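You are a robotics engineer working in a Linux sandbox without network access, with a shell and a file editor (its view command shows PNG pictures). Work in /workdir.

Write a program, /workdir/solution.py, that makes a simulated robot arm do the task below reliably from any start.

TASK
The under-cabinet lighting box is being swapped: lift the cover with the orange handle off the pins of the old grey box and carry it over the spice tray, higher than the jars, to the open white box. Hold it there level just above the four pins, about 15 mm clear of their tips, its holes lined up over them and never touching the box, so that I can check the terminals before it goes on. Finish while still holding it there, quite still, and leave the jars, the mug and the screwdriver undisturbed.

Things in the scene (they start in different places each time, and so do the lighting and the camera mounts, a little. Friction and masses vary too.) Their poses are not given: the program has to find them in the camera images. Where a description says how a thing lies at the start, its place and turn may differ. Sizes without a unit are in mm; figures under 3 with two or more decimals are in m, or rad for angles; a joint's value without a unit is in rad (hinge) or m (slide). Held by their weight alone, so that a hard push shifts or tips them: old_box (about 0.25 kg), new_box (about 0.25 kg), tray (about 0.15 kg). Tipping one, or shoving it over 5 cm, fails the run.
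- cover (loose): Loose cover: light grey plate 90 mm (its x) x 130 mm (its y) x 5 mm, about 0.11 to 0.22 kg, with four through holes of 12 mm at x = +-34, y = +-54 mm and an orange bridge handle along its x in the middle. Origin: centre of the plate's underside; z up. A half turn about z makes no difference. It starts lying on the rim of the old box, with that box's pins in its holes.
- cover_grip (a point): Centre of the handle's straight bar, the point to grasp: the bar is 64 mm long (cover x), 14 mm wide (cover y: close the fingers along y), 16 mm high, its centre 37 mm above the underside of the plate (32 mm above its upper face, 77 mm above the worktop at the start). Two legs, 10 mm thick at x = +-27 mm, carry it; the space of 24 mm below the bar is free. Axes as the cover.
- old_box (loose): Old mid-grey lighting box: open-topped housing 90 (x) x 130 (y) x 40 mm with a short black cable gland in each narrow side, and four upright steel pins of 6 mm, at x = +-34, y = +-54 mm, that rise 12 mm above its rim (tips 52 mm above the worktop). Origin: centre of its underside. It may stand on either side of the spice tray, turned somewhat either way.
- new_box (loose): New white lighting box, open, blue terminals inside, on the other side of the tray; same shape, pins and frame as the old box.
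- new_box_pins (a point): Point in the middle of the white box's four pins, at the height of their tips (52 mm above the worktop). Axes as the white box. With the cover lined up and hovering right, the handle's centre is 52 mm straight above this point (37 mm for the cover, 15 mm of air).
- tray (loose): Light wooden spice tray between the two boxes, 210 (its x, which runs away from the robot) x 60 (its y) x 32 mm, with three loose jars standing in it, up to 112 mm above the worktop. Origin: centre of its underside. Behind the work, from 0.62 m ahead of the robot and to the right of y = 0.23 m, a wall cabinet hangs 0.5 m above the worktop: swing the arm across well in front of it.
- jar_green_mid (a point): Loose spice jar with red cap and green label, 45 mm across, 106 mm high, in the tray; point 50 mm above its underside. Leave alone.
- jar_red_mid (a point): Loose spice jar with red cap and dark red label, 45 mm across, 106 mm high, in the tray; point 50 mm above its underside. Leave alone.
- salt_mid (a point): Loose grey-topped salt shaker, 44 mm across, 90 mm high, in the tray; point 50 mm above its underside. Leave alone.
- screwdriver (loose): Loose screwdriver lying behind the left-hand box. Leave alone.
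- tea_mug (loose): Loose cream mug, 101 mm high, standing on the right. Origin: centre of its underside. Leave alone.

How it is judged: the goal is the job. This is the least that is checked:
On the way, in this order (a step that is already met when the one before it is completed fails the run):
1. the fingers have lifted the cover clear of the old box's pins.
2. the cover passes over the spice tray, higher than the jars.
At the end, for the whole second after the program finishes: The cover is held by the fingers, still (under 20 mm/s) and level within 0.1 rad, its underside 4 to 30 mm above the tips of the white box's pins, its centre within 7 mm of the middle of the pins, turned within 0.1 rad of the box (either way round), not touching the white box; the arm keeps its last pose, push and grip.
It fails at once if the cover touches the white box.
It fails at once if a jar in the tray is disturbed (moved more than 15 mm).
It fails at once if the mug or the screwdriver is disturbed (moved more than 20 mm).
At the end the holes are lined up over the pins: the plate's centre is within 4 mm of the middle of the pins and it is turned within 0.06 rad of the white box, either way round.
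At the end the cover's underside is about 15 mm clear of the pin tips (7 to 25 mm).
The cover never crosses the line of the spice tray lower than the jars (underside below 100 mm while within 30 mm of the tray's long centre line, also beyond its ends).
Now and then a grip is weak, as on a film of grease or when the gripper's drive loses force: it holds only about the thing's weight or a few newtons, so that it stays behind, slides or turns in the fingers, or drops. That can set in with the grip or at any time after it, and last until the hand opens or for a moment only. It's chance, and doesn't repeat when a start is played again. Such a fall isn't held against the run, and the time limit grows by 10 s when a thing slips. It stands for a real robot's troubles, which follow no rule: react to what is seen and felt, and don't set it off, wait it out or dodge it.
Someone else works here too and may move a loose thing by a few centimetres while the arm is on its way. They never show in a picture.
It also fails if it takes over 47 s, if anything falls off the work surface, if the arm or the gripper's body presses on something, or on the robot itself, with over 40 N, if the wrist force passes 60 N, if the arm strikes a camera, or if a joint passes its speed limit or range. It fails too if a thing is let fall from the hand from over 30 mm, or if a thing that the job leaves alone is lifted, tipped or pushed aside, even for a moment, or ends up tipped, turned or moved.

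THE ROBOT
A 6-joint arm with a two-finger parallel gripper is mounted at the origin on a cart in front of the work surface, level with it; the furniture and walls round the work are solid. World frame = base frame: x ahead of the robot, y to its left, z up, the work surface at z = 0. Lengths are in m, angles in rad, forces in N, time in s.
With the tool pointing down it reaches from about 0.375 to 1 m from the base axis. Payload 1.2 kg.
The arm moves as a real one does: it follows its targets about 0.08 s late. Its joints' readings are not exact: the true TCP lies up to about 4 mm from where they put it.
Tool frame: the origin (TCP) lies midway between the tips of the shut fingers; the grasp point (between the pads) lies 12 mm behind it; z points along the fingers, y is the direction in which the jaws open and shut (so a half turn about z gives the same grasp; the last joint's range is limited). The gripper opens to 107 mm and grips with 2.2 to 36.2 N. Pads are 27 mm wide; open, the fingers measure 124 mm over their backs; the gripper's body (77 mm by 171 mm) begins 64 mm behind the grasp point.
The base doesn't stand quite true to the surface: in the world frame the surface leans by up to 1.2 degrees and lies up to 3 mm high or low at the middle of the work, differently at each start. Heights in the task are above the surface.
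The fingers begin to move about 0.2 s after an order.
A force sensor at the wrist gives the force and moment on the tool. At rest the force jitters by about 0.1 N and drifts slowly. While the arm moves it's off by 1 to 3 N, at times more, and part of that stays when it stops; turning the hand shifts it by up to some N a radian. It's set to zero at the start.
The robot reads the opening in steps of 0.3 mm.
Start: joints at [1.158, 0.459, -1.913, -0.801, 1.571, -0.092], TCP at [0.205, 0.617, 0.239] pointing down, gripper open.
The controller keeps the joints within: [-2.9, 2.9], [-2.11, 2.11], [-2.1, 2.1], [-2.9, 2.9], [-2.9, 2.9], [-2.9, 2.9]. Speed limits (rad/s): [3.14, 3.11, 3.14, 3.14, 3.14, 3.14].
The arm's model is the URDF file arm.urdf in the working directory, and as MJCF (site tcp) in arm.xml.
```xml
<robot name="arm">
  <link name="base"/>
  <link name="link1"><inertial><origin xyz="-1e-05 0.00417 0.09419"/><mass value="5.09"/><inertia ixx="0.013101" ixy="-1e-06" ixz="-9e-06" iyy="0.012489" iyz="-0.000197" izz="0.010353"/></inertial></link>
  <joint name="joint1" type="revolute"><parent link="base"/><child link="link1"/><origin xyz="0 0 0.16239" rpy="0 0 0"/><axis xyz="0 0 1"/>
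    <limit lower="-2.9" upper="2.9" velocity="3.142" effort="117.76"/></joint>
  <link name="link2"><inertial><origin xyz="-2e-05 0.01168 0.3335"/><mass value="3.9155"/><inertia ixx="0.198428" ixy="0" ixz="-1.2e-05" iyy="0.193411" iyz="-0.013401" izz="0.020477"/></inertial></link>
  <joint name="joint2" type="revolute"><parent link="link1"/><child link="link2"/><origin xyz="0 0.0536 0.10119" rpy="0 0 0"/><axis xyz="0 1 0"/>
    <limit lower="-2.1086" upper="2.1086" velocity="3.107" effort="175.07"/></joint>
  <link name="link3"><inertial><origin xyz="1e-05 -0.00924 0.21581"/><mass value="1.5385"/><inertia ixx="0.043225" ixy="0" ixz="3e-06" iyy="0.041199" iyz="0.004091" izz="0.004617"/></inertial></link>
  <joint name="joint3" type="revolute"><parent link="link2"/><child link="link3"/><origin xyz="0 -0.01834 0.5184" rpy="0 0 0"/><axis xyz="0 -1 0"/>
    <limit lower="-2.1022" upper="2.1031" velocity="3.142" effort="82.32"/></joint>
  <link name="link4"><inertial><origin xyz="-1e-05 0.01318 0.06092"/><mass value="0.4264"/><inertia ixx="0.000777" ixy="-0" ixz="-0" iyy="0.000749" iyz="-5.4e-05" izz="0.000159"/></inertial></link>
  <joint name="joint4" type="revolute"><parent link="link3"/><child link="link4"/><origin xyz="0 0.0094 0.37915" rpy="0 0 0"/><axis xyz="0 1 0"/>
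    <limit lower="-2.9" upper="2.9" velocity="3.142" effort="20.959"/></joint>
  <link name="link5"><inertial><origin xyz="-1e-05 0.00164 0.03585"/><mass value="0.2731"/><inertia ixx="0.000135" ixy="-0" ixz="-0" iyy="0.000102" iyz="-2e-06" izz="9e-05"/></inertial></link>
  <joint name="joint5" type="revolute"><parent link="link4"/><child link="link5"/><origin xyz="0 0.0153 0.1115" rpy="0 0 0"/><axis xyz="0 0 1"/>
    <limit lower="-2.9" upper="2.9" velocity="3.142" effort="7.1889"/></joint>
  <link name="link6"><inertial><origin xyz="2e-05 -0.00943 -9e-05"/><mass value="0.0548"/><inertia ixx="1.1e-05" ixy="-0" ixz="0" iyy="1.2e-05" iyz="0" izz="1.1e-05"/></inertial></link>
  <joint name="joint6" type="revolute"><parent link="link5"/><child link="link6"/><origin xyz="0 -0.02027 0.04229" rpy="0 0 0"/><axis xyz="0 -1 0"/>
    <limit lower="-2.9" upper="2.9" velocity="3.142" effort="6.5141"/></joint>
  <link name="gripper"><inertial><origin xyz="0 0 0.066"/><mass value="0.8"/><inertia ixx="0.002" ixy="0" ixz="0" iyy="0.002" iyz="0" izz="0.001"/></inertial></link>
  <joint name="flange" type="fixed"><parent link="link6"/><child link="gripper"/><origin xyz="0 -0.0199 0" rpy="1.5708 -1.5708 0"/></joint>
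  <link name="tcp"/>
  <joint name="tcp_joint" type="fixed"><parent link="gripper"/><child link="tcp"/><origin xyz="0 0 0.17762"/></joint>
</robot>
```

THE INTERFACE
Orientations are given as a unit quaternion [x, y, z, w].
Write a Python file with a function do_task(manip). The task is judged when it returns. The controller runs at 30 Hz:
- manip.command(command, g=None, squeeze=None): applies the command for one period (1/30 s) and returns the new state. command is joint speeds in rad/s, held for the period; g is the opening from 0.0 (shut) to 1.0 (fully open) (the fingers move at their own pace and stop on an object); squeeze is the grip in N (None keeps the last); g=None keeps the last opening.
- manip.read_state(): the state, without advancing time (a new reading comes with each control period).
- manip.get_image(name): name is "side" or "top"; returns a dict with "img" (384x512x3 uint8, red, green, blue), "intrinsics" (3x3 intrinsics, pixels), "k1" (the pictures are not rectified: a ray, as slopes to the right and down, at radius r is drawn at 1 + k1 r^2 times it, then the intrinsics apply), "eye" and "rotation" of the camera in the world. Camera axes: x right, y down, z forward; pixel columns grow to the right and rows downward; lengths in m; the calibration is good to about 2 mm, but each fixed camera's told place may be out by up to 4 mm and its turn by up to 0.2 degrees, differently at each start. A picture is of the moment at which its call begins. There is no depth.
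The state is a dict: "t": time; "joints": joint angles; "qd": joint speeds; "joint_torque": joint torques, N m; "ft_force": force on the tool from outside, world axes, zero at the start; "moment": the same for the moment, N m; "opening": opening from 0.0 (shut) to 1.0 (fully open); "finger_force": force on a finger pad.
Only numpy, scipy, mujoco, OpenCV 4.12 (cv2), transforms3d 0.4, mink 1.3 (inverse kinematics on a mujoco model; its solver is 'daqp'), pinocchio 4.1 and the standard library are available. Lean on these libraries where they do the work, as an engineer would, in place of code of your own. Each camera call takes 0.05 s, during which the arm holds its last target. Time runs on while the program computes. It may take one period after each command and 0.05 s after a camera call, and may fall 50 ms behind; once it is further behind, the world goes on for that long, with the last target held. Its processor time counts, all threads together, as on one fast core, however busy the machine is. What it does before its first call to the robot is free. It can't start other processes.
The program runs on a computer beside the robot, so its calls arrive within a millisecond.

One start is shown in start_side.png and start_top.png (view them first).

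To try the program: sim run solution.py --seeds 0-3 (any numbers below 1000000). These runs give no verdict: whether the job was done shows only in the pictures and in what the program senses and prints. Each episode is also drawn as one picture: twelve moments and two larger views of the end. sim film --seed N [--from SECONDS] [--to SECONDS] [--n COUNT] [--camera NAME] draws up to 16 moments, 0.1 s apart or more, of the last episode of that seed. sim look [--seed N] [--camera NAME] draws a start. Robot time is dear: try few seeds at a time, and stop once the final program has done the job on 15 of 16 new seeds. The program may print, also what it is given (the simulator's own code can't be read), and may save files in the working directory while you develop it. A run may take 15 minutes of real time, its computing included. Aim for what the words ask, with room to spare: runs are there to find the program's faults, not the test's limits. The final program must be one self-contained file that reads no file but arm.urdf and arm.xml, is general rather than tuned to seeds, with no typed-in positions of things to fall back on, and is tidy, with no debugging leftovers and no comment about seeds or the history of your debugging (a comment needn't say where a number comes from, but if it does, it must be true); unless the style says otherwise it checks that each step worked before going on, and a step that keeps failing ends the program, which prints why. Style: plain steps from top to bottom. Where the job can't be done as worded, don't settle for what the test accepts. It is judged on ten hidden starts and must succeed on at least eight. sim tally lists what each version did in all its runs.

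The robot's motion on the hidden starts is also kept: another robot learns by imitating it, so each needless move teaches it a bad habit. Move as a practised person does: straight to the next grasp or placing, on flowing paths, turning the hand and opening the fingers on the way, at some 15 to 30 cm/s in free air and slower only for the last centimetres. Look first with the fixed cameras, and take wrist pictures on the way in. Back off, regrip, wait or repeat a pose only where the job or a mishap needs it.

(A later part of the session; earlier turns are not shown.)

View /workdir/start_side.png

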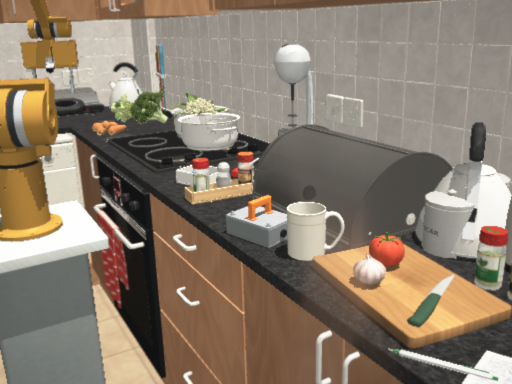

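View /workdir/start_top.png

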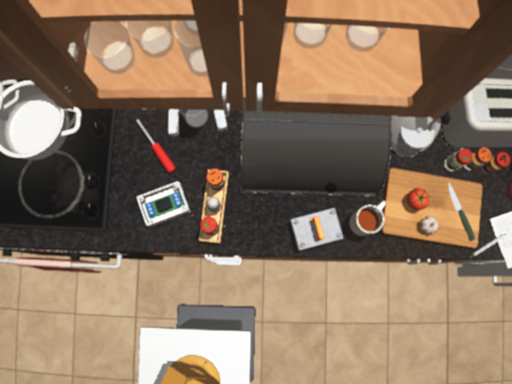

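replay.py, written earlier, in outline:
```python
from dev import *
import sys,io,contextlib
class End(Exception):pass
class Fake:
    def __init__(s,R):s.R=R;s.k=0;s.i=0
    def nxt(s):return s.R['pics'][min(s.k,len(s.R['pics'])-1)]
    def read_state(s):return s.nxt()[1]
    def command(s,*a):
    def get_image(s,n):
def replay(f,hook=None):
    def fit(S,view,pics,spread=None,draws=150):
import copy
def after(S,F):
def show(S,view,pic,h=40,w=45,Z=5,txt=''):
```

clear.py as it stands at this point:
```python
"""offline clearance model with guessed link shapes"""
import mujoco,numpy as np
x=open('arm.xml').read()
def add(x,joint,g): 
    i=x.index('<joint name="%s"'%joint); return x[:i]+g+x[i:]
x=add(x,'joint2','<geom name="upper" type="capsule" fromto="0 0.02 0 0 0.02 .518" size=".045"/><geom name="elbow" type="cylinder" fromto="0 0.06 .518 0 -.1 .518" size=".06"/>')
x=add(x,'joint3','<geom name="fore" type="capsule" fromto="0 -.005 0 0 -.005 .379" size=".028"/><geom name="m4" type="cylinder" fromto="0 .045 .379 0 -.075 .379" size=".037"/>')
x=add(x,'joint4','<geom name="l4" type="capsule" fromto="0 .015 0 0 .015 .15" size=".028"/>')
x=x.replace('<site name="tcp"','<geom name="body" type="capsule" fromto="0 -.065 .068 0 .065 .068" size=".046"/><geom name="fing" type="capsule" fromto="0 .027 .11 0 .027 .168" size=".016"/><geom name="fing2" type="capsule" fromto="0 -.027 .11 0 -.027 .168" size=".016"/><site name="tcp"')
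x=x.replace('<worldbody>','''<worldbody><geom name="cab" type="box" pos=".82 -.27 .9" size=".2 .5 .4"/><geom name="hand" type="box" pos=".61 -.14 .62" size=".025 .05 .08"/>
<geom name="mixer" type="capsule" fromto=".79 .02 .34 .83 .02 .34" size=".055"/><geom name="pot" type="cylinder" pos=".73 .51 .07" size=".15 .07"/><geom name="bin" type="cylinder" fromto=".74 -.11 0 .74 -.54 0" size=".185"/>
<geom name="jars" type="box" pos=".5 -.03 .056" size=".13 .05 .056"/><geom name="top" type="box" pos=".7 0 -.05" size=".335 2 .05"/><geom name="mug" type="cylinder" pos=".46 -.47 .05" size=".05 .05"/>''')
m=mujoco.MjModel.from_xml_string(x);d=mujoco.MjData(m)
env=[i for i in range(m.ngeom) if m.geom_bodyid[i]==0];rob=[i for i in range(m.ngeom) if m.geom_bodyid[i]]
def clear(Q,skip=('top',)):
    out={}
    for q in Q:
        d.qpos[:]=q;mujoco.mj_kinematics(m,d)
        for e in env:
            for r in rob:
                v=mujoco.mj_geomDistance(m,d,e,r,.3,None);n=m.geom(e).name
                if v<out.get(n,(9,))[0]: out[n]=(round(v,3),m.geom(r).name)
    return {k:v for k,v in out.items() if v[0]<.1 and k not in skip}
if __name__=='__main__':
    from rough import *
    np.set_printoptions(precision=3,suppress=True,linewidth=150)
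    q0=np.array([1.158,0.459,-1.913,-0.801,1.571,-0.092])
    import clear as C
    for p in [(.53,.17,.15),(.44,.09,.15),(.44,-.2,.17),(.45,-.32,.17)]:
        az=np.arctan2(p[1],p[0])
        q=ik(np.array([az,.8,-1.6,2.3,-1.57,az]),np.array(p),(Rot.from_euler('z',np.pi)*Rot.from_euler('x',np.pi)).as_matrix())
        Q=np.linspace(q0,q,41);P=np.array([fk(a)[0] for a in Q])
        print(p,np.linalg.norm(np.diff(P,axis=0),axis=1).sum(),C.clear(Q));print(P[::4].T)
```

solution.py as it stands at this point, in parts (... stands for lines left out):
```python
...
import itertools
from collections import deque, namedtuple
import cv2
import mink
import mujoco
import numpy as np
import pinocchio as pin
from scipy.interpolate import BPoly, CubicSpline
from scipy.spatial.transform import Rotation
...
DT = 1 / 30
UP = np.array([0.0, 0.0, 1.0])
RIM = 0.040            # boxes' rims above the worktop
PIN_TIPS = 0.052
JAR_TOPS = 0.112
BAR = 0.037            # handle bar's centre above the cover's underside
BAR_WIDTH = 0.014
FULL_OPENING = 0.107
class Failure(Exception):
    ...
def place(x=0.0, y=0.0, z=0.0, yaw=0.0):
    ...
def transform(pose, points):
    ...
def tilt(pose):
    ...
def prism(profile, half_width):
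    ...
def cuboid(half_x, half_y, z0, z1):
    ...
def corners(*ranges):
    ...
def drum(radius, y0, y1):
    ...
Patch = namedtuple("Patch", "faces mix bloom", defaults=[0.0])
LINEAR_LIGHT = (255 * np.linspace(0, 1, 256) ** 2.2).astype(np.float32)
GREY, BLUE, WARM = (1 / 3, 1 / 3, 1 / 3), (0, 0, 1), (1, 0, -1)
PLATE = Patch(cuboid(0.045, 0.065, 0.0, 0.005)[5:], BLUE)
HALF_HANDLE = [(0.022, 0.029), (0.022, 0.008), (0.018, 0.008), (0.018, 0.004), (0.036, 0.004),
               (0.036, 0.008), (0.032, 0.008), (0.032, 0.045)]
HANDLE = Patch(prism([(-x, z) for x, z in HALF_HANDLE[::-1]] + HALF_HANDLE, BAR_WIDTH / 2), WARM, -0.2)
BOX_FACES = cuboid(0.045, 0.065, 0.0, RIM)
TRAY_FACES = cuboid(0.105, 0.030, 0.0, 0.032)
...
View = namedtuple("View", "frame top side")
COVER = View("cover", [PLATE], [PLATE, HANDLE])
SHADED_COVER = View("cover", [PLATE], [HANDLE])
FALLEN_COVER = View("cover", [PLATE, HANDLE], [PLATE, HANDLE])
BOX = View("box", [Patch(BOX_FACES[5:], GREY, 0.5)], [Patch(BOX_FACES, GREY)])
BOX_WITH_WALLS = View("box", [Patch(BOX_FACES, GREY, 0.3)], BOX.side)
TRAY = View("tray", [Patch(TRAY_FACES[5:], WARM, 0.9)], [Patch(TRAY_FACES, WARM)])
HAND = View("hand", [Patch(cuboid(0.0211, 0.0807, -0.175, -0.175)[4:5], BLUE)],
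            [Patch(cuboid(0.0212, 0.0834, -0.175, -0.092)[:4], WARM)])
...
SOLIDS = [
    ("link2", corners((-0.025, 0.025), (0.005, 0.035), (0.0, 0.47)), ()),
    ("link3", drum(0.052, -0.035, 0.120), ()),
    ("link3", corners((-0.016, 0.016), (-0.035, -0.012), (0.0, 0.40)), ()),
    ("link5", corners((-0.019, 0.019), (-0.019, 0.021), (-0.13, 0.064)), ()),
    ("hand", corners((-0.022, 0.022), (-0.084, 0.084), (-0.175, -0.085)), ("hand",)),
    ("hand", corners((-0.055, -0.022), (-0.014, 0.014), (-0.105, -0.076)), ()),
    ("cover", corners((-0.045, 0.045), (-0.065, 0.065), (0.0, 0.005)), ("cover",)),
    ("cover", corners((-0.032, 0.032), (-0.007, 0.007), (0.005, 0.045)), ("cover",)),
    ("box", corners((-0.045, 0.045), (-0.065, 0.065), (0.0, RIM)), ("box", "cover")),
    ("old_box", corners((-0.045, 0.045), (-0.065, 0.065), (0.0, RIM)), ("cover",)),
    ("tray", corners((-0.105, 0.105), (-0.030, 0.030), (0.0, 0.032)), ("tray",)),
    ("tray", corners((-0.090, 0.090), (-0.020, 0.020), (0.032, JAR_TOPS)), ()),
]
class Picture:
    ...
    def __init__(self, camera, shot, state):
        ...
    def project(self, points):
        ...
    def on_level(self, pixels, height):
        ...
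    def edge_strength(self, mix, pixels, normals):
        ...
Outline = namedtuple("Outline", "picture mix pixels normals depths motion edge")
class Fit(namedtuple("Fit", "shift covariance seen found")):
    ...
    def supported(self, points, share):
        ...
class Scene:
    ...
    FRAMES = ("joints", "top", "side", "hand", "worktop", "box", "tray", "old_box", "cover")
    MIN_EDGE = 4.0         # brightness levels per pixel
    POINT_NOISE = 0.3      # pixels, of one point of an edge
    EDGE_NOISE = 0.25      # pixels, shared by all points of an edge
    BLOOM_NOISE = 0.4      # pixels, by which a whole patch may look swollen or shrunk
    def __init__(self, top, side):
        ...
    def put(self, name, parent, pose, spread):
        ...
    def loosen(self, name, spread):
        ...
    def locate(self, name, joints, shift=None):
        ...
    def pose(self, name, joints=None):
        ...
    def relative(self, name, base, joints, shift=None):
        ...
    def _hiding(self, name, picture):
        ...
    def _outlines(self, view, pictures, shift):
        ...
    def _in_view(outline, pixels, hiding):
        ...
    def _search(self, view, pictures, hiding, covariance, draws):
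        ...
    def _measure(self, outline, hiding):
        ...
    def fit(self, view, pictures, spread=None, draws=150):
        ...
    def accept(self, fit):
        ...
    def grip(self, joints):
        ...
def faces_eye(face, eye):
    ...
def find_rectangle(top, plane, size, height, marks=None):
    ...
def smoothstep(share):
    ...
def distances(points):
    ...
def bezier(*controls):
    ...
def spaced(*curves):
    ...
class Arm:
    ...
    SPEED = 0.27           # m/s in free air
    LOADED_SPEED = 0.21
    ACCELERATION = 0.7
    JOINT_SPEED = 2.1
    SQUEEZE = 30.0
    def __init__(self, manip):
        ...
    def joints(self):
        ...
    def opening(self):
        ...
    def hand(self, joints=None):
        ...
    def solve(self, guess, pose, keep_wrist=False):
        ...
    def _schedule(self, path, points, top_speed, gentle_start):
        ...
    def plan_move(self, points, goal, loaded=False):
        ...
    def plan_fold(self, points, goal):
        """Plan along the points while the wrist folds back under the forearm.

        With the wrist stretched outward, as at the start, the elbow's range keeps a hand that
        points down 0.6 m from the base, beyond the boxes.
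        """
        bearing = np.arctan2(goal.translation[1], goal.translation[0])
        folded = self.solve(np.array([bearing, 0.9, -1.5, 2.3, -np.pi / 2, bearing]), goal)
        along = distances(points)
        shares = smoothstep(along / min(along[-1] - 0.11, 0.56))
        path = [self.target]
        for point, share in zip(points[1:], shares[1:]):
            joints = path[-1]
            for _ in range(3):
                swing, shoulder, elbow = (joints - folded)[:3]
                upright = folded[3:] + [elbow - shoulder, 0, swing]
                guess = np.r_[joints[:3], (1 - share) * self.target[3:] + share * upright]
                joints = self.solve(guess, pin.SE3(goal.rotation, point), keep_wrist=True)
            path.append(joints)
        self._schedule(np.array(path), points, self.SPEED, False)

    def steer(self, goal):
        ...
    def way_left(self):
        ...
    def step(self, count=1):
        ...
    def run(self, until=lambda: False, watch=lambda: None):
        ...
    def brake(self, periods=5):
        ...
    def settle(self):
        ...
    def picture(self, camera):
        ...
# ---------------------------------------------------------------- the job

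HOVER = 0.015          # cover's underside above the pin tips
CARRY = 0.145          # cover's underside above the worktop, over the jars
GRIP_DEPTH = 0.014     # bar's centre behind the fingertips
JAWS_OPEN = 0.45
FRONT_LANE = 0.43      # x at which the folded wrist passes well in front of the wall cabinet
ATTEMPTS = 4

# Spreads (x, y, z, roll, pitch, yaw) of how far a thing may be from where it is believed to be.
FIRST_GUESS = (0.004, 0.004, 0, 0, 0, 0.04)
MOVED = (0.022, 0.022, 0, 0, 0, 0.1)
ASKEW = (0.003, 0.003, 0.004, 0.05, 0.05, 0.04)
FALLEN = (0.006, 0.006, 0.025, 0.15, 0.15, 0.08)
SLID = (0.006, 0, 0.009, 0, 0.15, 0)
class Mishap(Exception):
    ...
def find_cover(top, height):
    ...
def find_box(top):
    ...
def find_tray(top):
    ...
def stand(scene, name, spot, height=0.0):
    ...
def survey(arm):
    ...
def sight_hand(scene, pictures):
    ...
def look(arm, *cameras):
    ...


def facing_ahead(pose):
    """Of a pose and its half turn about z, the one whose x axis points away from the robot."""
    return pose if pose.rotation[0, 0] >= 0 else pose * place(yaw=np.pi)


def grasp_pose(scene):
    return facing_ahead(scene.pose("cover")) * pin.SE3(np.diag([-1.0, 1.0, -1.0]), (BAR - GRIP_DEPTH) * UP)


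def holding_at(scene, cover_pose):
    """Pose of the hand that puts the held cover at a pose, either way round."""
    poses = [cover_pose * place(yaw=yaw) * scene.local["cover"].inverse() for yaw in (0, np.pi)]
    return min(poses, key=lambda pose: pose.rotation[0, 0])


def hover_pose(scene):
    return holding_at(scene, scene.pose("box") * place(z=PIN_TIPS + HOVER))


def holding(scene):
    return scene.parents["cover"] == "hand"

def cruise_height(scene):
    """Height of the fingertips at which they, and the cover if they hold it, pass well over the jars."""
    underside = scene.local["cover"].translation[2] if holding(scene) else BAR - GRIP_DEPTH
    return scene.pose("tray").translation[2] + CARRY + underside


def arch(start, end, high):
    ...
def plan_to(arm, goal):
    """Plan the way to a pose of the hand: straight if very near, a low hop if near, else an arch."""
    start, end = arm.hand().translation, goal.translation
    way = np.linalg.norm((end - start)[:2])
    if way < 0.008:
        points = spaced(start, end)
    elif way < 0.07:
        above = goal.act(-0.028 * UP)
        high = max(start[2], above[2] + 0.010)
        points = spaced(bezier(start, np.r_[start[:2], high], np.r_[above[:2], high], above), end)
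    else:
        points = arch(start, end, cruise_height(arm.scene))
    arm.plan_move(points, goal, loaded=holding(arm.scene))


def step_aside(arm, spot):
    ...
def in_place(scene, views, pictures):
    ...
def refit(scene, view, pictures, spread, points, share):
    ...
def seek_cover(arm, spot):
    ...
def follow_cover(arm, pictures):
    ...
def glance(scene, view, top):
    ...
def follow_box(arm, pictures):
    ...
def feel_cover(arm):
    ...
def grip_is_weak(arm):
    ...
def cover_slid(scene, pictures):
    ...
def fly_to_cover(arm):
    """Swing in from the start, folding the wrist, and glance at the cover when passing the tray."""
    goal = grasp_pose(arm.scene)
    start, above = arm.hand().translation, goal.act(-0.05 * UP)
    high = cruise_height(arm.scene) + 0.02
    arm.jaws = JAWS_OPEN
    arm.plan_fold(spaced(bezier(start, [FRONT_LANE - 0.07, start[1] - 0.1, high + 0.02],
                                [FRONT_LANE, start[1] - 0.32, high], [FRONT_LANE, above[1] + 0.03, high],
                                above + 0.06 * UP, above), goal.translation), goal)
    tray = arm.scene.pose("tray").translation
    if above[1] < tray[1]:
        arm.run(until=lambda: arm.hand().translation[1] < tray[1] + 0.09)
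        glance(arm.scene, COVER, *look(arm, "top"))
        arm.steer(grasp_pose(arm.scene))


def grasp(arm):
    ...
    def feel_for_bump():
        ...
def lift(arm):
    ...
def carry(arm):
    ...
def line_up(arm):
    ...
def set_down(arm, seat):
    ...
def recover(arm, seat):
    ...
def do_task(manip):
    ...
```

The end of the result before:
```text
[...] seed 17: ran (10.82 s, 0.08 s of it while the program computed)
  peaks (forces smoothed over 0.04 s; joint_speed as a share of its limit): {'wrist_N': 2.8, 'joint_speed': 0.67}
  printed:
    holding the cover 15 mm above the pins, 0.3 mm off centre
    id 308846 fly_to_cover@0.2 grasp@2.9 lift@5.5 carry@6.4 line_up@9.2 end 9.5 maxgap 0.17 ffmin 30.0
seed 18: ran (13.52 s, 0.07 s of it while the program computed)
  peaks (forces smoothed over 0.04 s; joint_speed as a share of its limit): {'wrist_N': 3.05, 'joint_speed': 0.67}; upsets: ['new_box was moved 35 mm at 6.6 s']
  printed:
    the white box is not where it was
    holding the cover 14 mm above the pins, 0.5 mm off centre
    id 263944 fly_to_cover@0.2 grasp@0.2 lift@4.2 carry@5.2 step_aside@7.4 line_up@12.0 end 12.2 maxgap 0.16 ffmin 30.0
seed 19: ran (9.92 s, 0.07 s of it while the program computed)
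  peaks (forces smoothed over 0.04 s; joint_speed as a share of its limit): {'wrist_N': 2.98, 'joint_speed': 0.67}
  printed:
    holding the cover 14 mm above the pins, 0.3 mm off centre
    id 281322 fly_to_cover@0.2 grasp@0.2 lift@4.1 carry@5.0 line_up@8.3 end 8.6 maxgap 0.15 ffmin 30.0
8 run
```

```bash
cd /workdir; cat > t12.py <<'E'
from replay import *
import clear as C
ims=[]
for f in sorted(glob.glob('rec/e*')):
    R=pickle.load(open(f,'rb'))
    with contextlib.redirect_stdout(io.StringIO()):
        arm=Arm(Fake(R));S=survey(arm)
    Q=[s[2]['joints'] for s in R['steps']];best=[]
    for q in Q:
        best.append(transform(S.pose('link3',q),np.array([0,-.075,.379])))
    best=np.array(best);i=np.linalg.norm(best-[.79,.02,.34],axis=1).argmin()
    print(f[4:11],S.pose('cover').translation[:2]*1e3,S.pose('box').translation[:2]*1e3,'motor end nearest',best[i]*1e3,C.clear(Q[::2]).get('mixer'))
    if '296239' in f:
        print(Q[-1],best[-1]*1e3,S.pose('hand',Q[-1]).translation,[(round(s[2]['t'],2),s[2]['joint_torque'].round(1)) for s in R['steps'][-6:]])
        p=Picture('side',R['pics'][1][2],R['pics'][1][1]);ims.append(cv2.resize(p.image[10:170,200:360],None,fx=5,fy=5,interpolation=cv2.INTER_CUBIC))
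        p=Picture('top',R['pics'][0][2],R['pics'][0][1]);ims.append(cv2.resize(p.image[70:230,120:280],None,fx=5,fy=5,interpolation=cv2.INTER_CUBIC))
grid(ims,2,'pics/z.png')
E
python t12.py; ls pics/*_16.png
```

View /workdir/pics/z.png

```text
e263944 [505.2   95.73] [ 456.66 -301.57] motor end nearest [661.45   4.41 331.43] (0.038, 'm4')
e280407 [528.48 147.73] [ 459.05 -353.18] motor end nearest [693.37  76.37 334.06] (0.032, 'm4')
e280534 [501.56 175.09] [ 442.93 -259.79] motor end nearest [655.38  70.42 374.74] (0.06, 'm4')
e281322 [525.74 154.59] [ 466.24 -342.13] motor end nearest [692.01  78.43 332.76] (0.034, 'm4')
e284490 [ 436.95 -244.37] [512.91  91.3 ] motor end nearest [675.26   8.02 327.08] (0.024, 'm4')
e290042 [489.56 109.  ] [ 454.59 -333.35] motor end nearest [648.5   23.8  329.11] (0.05, 'm4')
e290592 [511.36 173.4 ] [ 459.9  -332.42] motor end nearest [681.79 101.83 338.77] (0.054, 'm4')
e293572 [499.34 138.78] [ 443.59 -267.3 ] motor end nearest [665.95  56.49 336.84] (0.042, 'm4')
e296239 [540.13 131.21] [ 461.21 -344.17] motor end nearest [705.81  54.49 332.96] (0.007, 'm4')
[ 0.14  0.97 -1.34  2.41 -1.56  0.1 ] [705.71  57.35 304.07] [0.54 0.13 0.09] [(3.23, array([  2.5, -14. ,   6.5,   1.5,  -0. ,  -0.1])), (3.27, array([  2.8, -14.5,   7.3,   1.7,   0. ,  -0.1])), (3.3, array([  3. , -16.3,   8.4,   1.7,   0.1,  -0. ])), (3.33, array([  3.4, -17.7,   9.5,   1.7,   0.1,   0. ])), (3.37, array([  3.7, -18.1,  10.8,   1.8,   0.1,   0.1])), (3.4, array([  4.2, -17.5,  12.1,   1.8,   0.1,   0.1]))]
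e297110 [ 455.21 -300.21] [523.04 169.4 ] motor end nearest [701.25  86.7  332.83] (0.035, 'm4')
e301582 [ 458.91 -202.98] [449.39 165.36] motor end nearest [615.73  41.07 382.92] (0.09, 'm4')
e306561 [518.9   90.74] [ 465.4  -297.57] motor end nearest [675.73  -5.58 332.39] (0.024, 'm4')
e308050 [556.52 167.38] [ 463.93 -299.02] motor end nearest [728.97  98.06 332.3 ] (0.029, 'm4')
e308846 [ 472.87 -262.24] [473.77 136.91] motor end nearest [644.2   57.92 342.92] (0.063, 'm4')
e321577 [ 448.73 -316.33] [445.49 109.12] motor end nearest [611.11  26.97 343.19] (0.088, 'm4')
e324496 [ 479.82 -216.46] [474.67 120.84] motor end nearest [639.69  37.5  343.96] (0.061, 'm4')
e332757 [452.54  95.88] [ 451.3 -206.6] motor end nearest [616.35   5.95 337.96] (0.082, 'm4')
e335283 [ 436.05 -206.47] [479.12 168.72] motor end nearest [652.87 104.75 325.57] (0.075, 'm4')
pics/film_34_16.png
```

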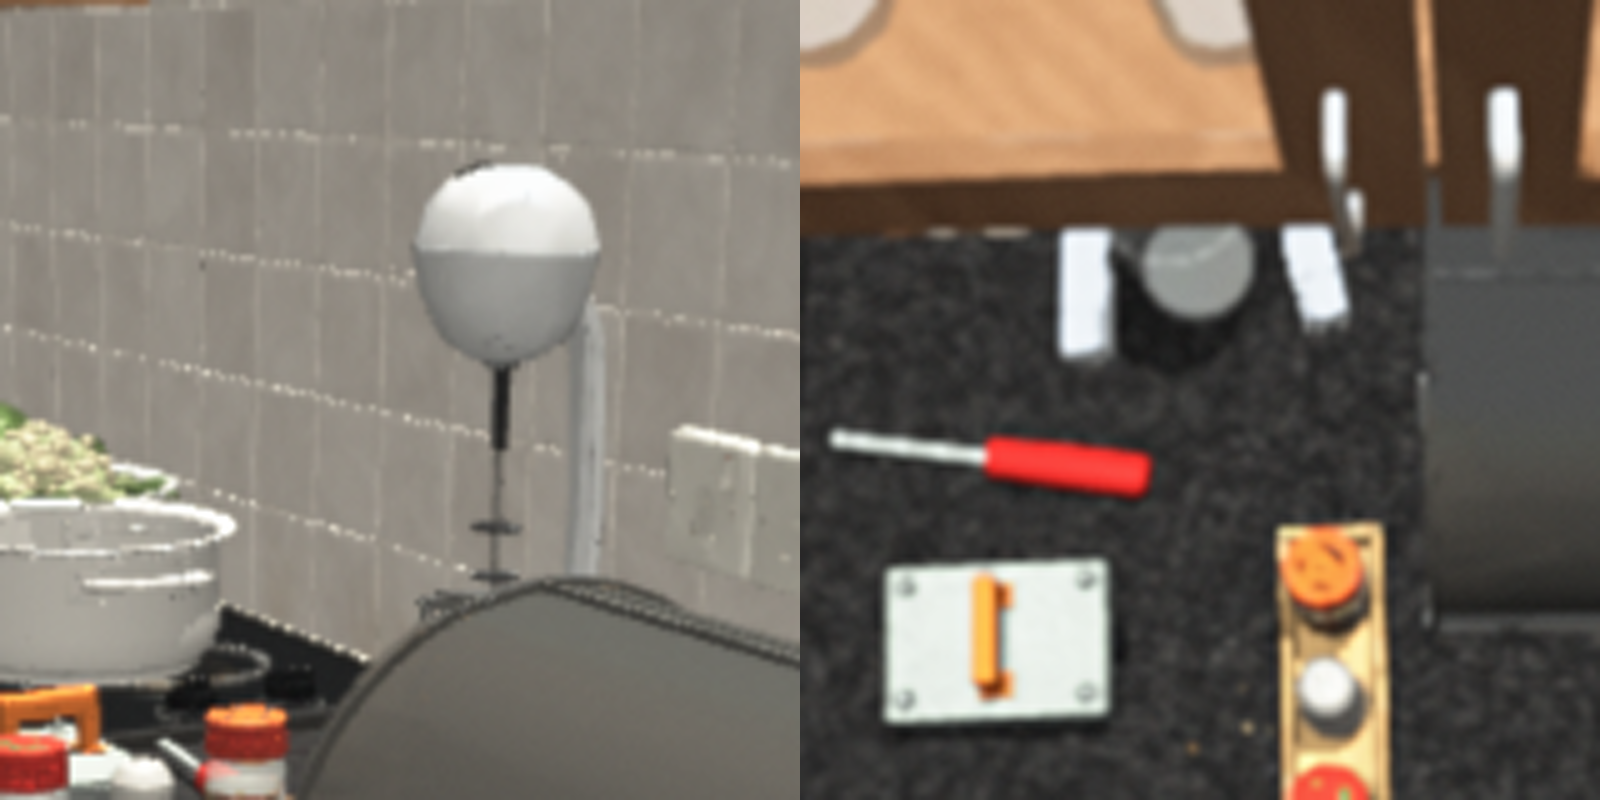

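```bash
cd /workdir; python - <<'E'
s=open('solution.py').read()
a=s.index('def grasp_pose');b=s.index('def holding_at')
s=s[:a]+'''def grasp_pose(scene):
    """Pose of the hand astride the handle, leaning back as far as the farther of its two stops needs.

    The folded wrist sticks out 0.2 m beyond an upright hand, towards the things at the back of the worktop.
    """
    cover = facing_ahead(scene.pose("cover"))
    farthest = max(cover.translation[0], scene.pose("box").translation[0] + BOX_LEEWAY)
    lean = np.clip((farthest - UPRIGHT_REACH) / 0.2, 0, MAX_LEAN)
    return cover * pin.SE3(pin.utils.rotate("y", np.pi - lean), BAR * UP) * place(z=GRIP_DEPTH)


'''+s[b:]
s=s.replace('ATTEMPTS = 4','''UPRIGHT_REACH = 0.505  # x of an upright hand up to which the wrist stays clear of the worktop's back
MAX_LEAN = 0.42
BOX_LEEWAY = 0.025     # room left for the white box being moved farther back
ATTEMPTS = 4''')
s=s.replace('underside = scene.local["cover"].translation[2] if','underside = scene.local["cover"].inverse().translation[2] if')
s=s.replace('above = goal.act(-0.028 * UP)','above = end + 0.028 * UP').replace('goal.act(-0.05 * UP)','goal.translation + 0.05 * UP')
open('solution.py','w').write(s)
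s=open('clear.py').read()
s=s.replace('<geom name="mixer" type="capsule" fromto=".79 .02 .34 .83 .02 .34" size=".055"/>','<geom name="mixer" type="capsule" fromto=".81 .025 0 .81 .025 .34" size=".075"/>')
s=s.replace('name="m4" type="cylinder" fromto="0 .045 .379 0 -.075 .379" size=".037"','name="m4" type="capsule" fromto="0 .03 .379 0 -.068 .379" size=".037"')
s=s.replace('name="bin" type="cylinder" fromto=".74 -.11 0 .74 -.54 0"','name="bin" type="capsule" fromto=".74 -.13 0 .74 -.54 0"')
open('clear.py','w').write(s)
E
cat > t13.py <<'E'
from replay import *
import clear as C
R=pickle.load(open(glob.glob('rec/e296239*')[0],'rb'));print('crash pose',C.clear([R['steps'][-1][2]['joints']]))
for id in('308050','280407','284490','306561'):
    print('safe run',C.clear([s[2]['joints'] for s in pickle.load(open(glob.glob('rec/e%s*'%id)[0],'rb'))['steps']]).get('mixer'))
solution.glance=lambda*a:0;solution.look=lambda*a:[0]
arm=Arm(Fake(R));S0=survey(arm);q0=arm.target.copy();arm.run=lambda **k:None;rng=np.random.default_rng(0);W={}
for i in range(160):
    S=arm.scene=copy.copy(S0);S.local=dict(S0.local);S.parents=dict(S0.parents);S.covariance=S0.covariance.copy();arm.target=q0
    L=[rng.choice([.43,.5,.53,.565]),rng.choice([.085,.13,.18]),rng.uniform(-.55,.55)];Rr=[rng.uniform(.43,.485),rng.uniform(-.36,-.19),rng.uniform(-.55,.55)]
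    c,b=(L,Rr) if i%2 else (Rr,L)
    stand(S,'cover',c,RIM);stand(S,'box',b)
    try:
        fly_to_cover(arm);Q=list(arm.plan);arm.target=Q[-1];S.grip(arm.target)
        a=rng.uniform(-1.6,1.6);S.local['box']=place(.035*np.cos(a),.035*np.sin(a))*S.local['box'] if not i%2 else S.local['box']
        plan_to(arm,hover_pose(S));Q+=list(arm.plan);arm.target=Q[-1]
        solution.step_aside(arm,S.pose('box').translation);Q+=list(arm.plan)
    except Failure as e:print(c,b,e);continue
    Q=np.array(Q);o=C.clear(Q[::3]);o['vmax']=(-abs(np.diff(Q,axis=0)).max()*30,'');o['q3']=(2.1+Q[:,2].min(),'');o['q4']=(2.9-Q[:,3].max(),'')
    for k,v in o.items():W.setdefault(k,[]).append((round(v[0],3),v[1],i%2,np.round(L,2).tolist()))
for k in W:print(k,[(float(a),*r) for a,*r in sorted(W[k])[:4]])
E
python t13.py
```

```text
crash pose {'cab': (0.065, 'fore'), 'mixer': (0.0, 'm4'), 'jars': (0.052, 'body')}
safe run (0.003, 'm4')
safe run (0.019, 'm4')
safe run (0.022, 'm4')
safe run (0.023, 'm4')
[0.4322535438164907, -0.35719030196015006, 0.3445972631202997] [np.float64(0.565), np.float64(0.13), -0.2532346148597427] the hand cannot reach [0.36 0.37 0.21]
[0.43184720664180054, -0.2359585741069095, -0.3567788173371851] [np.float64(0.53), np.float64(0.085), 0.3931447042463263] the hand cannot reach [0.37 0.35 0.2 ]
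[0.45672094473574837, -0.20878706816066997, 0.47744786755187474] [np.float64(0.565), np.float64(0.13), -0.2087339368851488] the hand cannot reach [0.36 0.37 0.21]
[0.43286117155854253, -0.2912261872303402, -0.3316356510398192] [np.float64(0.565), np.float64(0.18), -0.29629357010687785] the hand cannot reach [0.36 0.37 0.21]
[0.45911216881082234, -0.22641643087865274, -0.09387856570876213] [np.float64(0.565), np.float64(0.18), -0.002835034963619143] the hand cannot reach [0.36 0.37 0.21]
[0.47750020496350665, -0.19319684318872146, 0.5029311975720598] [np.float64(0.53), np.float64(0.18), -0.5338230645380938] the hand cannot reach [0.37 0.34 0.2 ]
[0.4446371649760761, -0.2683811507042282, -0.06297188812801535] [np.float64(0.565), np.float64(0.18), 0.4658831757618165] the hand cannot reach [0.36 0.38 0.21]
[0.45031724261004247, -0.26605604321138115, 0.10331662177448508] [np.float64(0.565), np.float64(0.13), 0.5049854069671864] the hand cannot reach [0.36 0.38 0.21]
[0.4305475008444011, -0.29794215318109396, -0.46350695911779616] [np.float64(0.565), np.float64(0.13), 0.36278438380591305] the hand cannot reach [0.36 0.37 0.21]
[0.44004918084096095, -0.21038331937830815, 0.3435689379223794] [np.float64(0.53), np.float64(0.18), -0.20246210009552978] the hand cannot reach [0.37 0.35 0.2 ]
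[0.4693040195160114, -0.3316010021070137, -0.11488699958463644] [np.float64(0.53), np.float64(0.085), 0.1870680342464296] the hand cannot reach [0.36 0.35 0.21]
[0.4339745896041432, -0.2750046199780348, 0.26850722721091314] [np.float64(0.565), np.float64(0.13), 0.5086654024368191] the hand cannot reach [0.36 0.37 0.21]
[0.4801942063502487, -0.2297940899843917, 0.4568563561229424] [np.float64(0.565), np.float64(0.18), -0.030469629574987334] the hand cannot reach [0.36 0.37 0.21]
[0.4829660527068347, -0.22384410377653646, -0.02061345376720458] [np.float64(0.53), np.float64(0.18), -0.34876234285670943] the hand cannot reach [0.37 0.35 0.2 ]
[0.4499269372766513, -0.2890338209252554, 0.04555098199318108] [np.float64(0.53), np.float64(0.18), -0.3021387139367684] the hand cannot reach [0.36 0.36 0.2 ]
[0.47858803034984587, -0.22582791679704503, 0.06251903905938927] [np.float64(0.53), np.float64(0.085), -0.37029509974934827] the hand cannot reach [0.37 0.35 0.2 ]
[0.44355232829780367, -0.2623557318233516, -0.11639455736821269] [np.float64(0.53), np.float64(0.13), -0.46891192411300875] the hand cannot reach [0.36 0.35 0.2 ]
[0.44067151001954363, -0.1993458097882135, -0.37117330277134997] [np.float64(0.565), np.float64(0.13), -0.5053206819399803] the hand cannot reach [0.36 0.36 0.2 ]
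[0.46801993136923326, -0.20479440197883073, 0.35508784640404767] [np.float64(0.53), np.float64(0.18), 0.28335624441533613] the hand cannot reach [0.37 0.35 0.2 ]
[0.47603758674460017, -0.2276978015626722, 0.42733887560265027] [np.float64(0.53), np.float64(0.13), 0.5316681772087635] the hand cannot reach [0.37 0.35 0.2 ]
[0.44260334184981887, -0.24179864196439088, 0.21528248809370343] [np.float64(0.53), np.float64(0.13), -0.2345542480066113] the hand cannot reach [0.37 0.35 0.2 ]
[0.4385874514764881, -0.23902450159024402, 0.37852206506294683] [np.float64(0.565), np.float64(0.13), -0.26589815991470944] the hand cannot reach [0.36 0.37 0.21]
[0.47921006732877774, -0.35179484884967777, -0.33195356607656945] [np.float64(0.53), np.float64(0.085), 0.414626182661912] the hand cannot reach [0.36 0.36 0.21]
[0.4495442049644983, -0.25163843352950915, 0.19334418614220594] [np.float64(0.565), np.float64(0.13), 0.030602085923725042] the hand cannot reach [0.36 0.38 0.21]
[0.4400491741714253, -0.19482268677150447, 0.43746827862930315] [np.float64(0.53), np.float64(0.085), -0.01869074522282077] the hand cannot reach [0.37 0.35 0.2 ]
[0.442725491496011, -0.2493697230902223, -0.2588453979950349] [np.float64(0.53), np.float64(0.13), -0.21284206071622758] the hand cannot reach [0.37 0.35 0.2 ]
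[0.43670462217344186, -0.3470053664439031, 0.03765412596411466] [np.float64(0.565), np.float64(0.085), -0.3852028995369917] the hand cannot reach [0.35 0.38 0.21]
[0.46650260566309376, -0.23250752251254356, -0.3696630814713915] [np.float64(0.53), np.float64(0.13), -0.3995559867005157] the hand cannot reach [0.37 0.35 0.2 ]
[0.44610141350507443, -0.29187338948053404, 0.5174943474233578] [np.float64(0.565), np.float64(0.085), -0.5396705934166994] the hand cannot reach [0.36 0.37 0.21]
[0.44351226209899974, -0.23668054018610227, -0.026512427370472547] [np.float64(0.565), np.float64(0.18), -0.1850046894756459] the hand cannot reach [0.36 0.37 0.21]
[0.4549438138961514, -0.21518424648704568, 0.16521716071879555] [np.float64(0.565), np.float64(0.085), -0.3017768464936742] the hand cannot reach [0.36 0.37 0.21]
[0.46941343085527476, -0.20494210563271742, 0.48659658553952] [np.float64(0.565), np.float64(0.13), 0.5019681253648809] the hand cannot reach [0.36 0.37 0.21]
[0.4769973737005051, -0.337423213399071, 0.018518430440438216] [np.float64(0.53), np.float64(0.085), 0.2883888293664264] the hand cannot reach [0.36 0.36 0.21]
[0.4528491220811224, -0.3289463292635625, 0.310289166481151] [np.float64(0.53), np.float64(0.13), 0.5364379566260802] the hand cannot reach [0.36 0.35 0.21]
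[0.4766383186567737, -0.31611786570222644, -0.2779867855728414] [np.float64(0.53), np.float64(0.18), -0.41392421954457526] the hand cannot reach [0.36 0.35 0.2 ]
[0.46275551701625495, -0.29952119708066316, 0.25985719754219994] [np.float64(0.53), np.float64(0.085), -0.22474402830253087] the hand cannot reach [0.36 0.36 0.2 ]
[0.45410677710647107, -0.20987673974568039, 0.08309382733326254] [np.float64(0.565), np.float64(0.13), 0.40611308707714966] the hand cannot reach [0.36 0.37 0.21]
[0.46019939664922216, -0.31012059632695177, -0.04776364593204907] [np.float64(0.565), np.float64(0.18), -0.022686733927599678] the hand cannot reach [0.36 0.37 0.21]
[0.47220622545235524, -0.3044684396773141, 0.39222886003837576] [np.float64(0.53), np.float64(0.085), 0.1825531476870319] the hand cannot reach [0.36 0.35 0.2 ]
[0.4526191731965885, -0.2079756563306362, 0.39583228030137974] [np.float64(0.53), np.float64(0.085), 0.1740783861204418] the hand cannot reach [0.37 0.35 0.2 ]
[0.4584299473484071, -0.2088732881367111, -0.14657375322960908] [np.float64(0.565), np.float64(0.13), 0.017647827824225804] the hand cannot reach [0.36 0.37 0.21]
cab [(0.037, 'fore', 1, [0.56, 0.13, 0.44]), (0.037, 'fore', 1, [0.56, 0.13, 0.46]), (0.037, 'fore', 1, [0.56, 0.13, 0.54]), (0.038, 'fore', 1, [0.56, 0.08, 0.25])]
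hand [(0.057, 'fore', 1, [0.5, 0.08, 0.07]), (0.057, 'fore', 1, [0.5, 0.08, 0.52]), (0.057, 'fore', 1, [0.5, 0.13, -0.25]), (0.057, 'fore', 1, [0.5, 0.13, -0.16])]
mixer [(0.023, 'm4', 0, [0.5, 0.13, -0.54]), (0.024, 'm4', 0, [0.5, 0.13, -0.3]), (0.025, 'm4', 0, [0.5, 0.08, -0.35]), (0.025, 'm4', 0, [0.5, 0.08, -0.09])]
bin [(0.057, 'body', 1, [0.56, 0.08, 0.31]), (0.06, 'body', 1, [0.56, 0.08, 0.25]), (0.062, 'fing', 0, [0.5, 0.13, -0.54]), (0.063, 'fing', 0, [0.43, 0.08, 0.24])]
jars [(-0.001, 'fing2', 0, [0.5, 0.08, 0.45]), (-0.0, 'fing2', 0, [0.5, 0.08, 0.52]), (0.011, 'body', 1, [0.56, 0.08, -0.08]), (0.011, 'body', 1, [0.56, 0.08, -0.03])]
mug [(0.02, 'fing2', 0, [0.5, 0.08, 0.43]), (0.02, 'fing2', 0, [0.5, 0.08, 0.53]), (0.022, 'fing2', 1, [0.43, 0.08, -0.35]), (0.023, 'fing2', 1, [0.43, 0.13, -0.32])]
vmax [(-2.109, '', 1, [0.43, 0.18, -0.51]), (-2.109, '', 1, [0.43, 0.18, -0.45]), (-2.109, '', 1, [0.43, 0.18, -0.39]), (-2.109, '', 1, [0.43, 0.18, -0.16])]
q3 [(0.029, '', 0, [0.5, 0.18, 0.1]), (0.03, '', 0, [0.5, 0.08, 0.43]), (0.031, '', 0, [0.5, 0.08, -0.09]), (0.033, '', 0, [0.5, 0.08, 0.43])]
q4 [(0.267, '', 0, [0.43, 0.18, 0.41]), (0.273, '', 0, [0.43, 0.18, -0.23]), (0.276, '', 0, [0.43, 0.18, 0.11]), (0.299, '', 0, [0.5, 0.18, -0.47])]
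```

```bash
cd /workdir; cp solution.py base.py; sed -i 's/except Failure as e:print(c,b,e);continue/except Failure as e:W.setdefault("fail",[]).append((0,str(e)));continue/; s/\[:4\]\])/[:2]],len(W[k]))/' t13.py
for o in "0.56 0.04 0.32 0.0" "0.50 0.04 0.32 0.0" "0.48 0.07 0.30 0.0" "0.50 0.05 0.25 0.03" "0.46 0.05 0.25 0.02"; do set -- $o; sed "s/0.11, 0.56))/0.11, $1))/; s/FRONT_LANE - 0.07, start\[1\] - 0.1,/FRONT_LANE - $2, start[1] - 0.07,/; s/\[FRONT_LANE, start\[1\] - 0.32, high\]/[FRONT_LANE + $4, start[1] - $3, high]/" base.py > solution.py; echo == $o; python t13.py | grep -E '^(cab|q3|fail|pot|mixer|hand)'; done; cp base.py solution.py
```

```text
== 0.56 0.04 0.32 0.0
fail [(0.0, 'the hand cannot reach [0.37 0.37 0.2 ]'), (0.0, 'the hand cannot reach [0.37 0.37 0.2 ]')] 22
cab [(0.035, 'fore', 0, [0.53, 0.13, 0.47]), (0.036, 'fore', 0, [0.53, 0.13, 0.53])] 138
hand [(0.057, 'fore', 1, [0.5, 0.08, 0.01]), (0.057, 'fore', 1, [0.5, 0.08, 0.09])] 138
mixer [(0.022, 'm4', 0, [0.53, 0.13, 0.47]), (0.022, 'm4', 0, [0.53, 0.13, 0.53])] 121
q3 [(0.023, '', 0, [0.53, 0.18, 0.37]), (0.025, '', 0, [0.53, 0.08, 0.14])] 138
== 0.50 0.04 0.32 0.0
cab [(0.035, 'fore', 0, [0.56, 0.08, 0.25]), (0.035, 'fore', 0, [0.56, 0.13, 0.11])] 143
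hand [(0.056, 'fore', 1, [0.5, 0.08, 0.01]), (0.057, 'fore', 1, [0.5, 0.08, 0.09])] 143
mixer [(0.02, 'm4', 0, [0.53, 0.08, -0.45]), (0.022, 'm4', 0, [0.53, 0.13, 0.53])] 125
q3 [(0.02, '', 0, [0.56, 0.18, 0.07]), (0.022, '', 0, [0.56, 0.08, -0.08])] 143
fail [(0.0, 'the hand cannot reach [0.36 0.39 0.21]'), (0.0, 'the hand cannot reach [0.37 0.38 0.2 ]')] 17
== 0.48 0.07 0.30 0.0
cab [(0.035, 'fore', 0, [0.56, 0.08, 0.25]), (0.036, 'fore', 0, [0.53, 0.08, 0.17])] 143
hand [(0.056, 'fore', 1, [0.5, 0.08, 0.01]), (0.057, 'fore', 1, [0.5, 0.08, 0.09])] 143
mixer [(0.022, 'm4', 0, [0.53, 0.13, 0.53]), (0.026, 'm4', 0, [0.5, 0.08, -0.19])] 123
q3 [(0.024, '', 0, [0.56, 0.18, 0.07]), (0.028, '', 0, [0.56, 0.13, -0.25])] 143
fail [(0.0, 'the hand cannot reach [0.35 0.39 0.21]'), (0.0, 'the hand cannot reach [0.35 0.4  0.21]')] 17
== 0.50 0.05 0.25 0.03
cab [(0.033, 'fore', 0, [0.56, 0.13, 0.41]), (0.035, 'fore', 0, [0.56, 0.13, 0.11])] 160
hand [(0.056, 'fore', 1, [0.5, 0.08, 0.21]), (0.057, 'fore', 1, [0.5, 0.08, 0.09])] 160
mixer [(0.02, 'm4', 0, [0.53, 0.08, -0.45]), (0.023, 'm4', 0, [0.5, 0.13, -0.54])] 141
q3 [(0.027, '', 0, [0.56, 0.18, 0.09]), (0.028, '', 0, [0.56, 0.13, 0.38])] 160
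== 0.46 0.05 0.25 0.02
cab [(0.034, 'fore', 0, [0.56, 0.13, 0.41]), (0.035, 'fore', 0, [0.56, 0.13, 0.11])] 160
hand [(0.056, 'fore', 1, [0.5, 0.08, 0.21]), (0.057, 'fore', 1, [0.5, 0.08, 0.09])] 160
mixer [(0.02, 'm4', 0, [0.53, 0.08, -0.45]), (0.023, 'm4', 0, [0.5, 0.13, -0.54])] 141
q3 [(0.051, '', 0, [0.56, 0.13, 0.38]), (0.052, '', 0, [0.56, 0.18, 0.09])] 160
```

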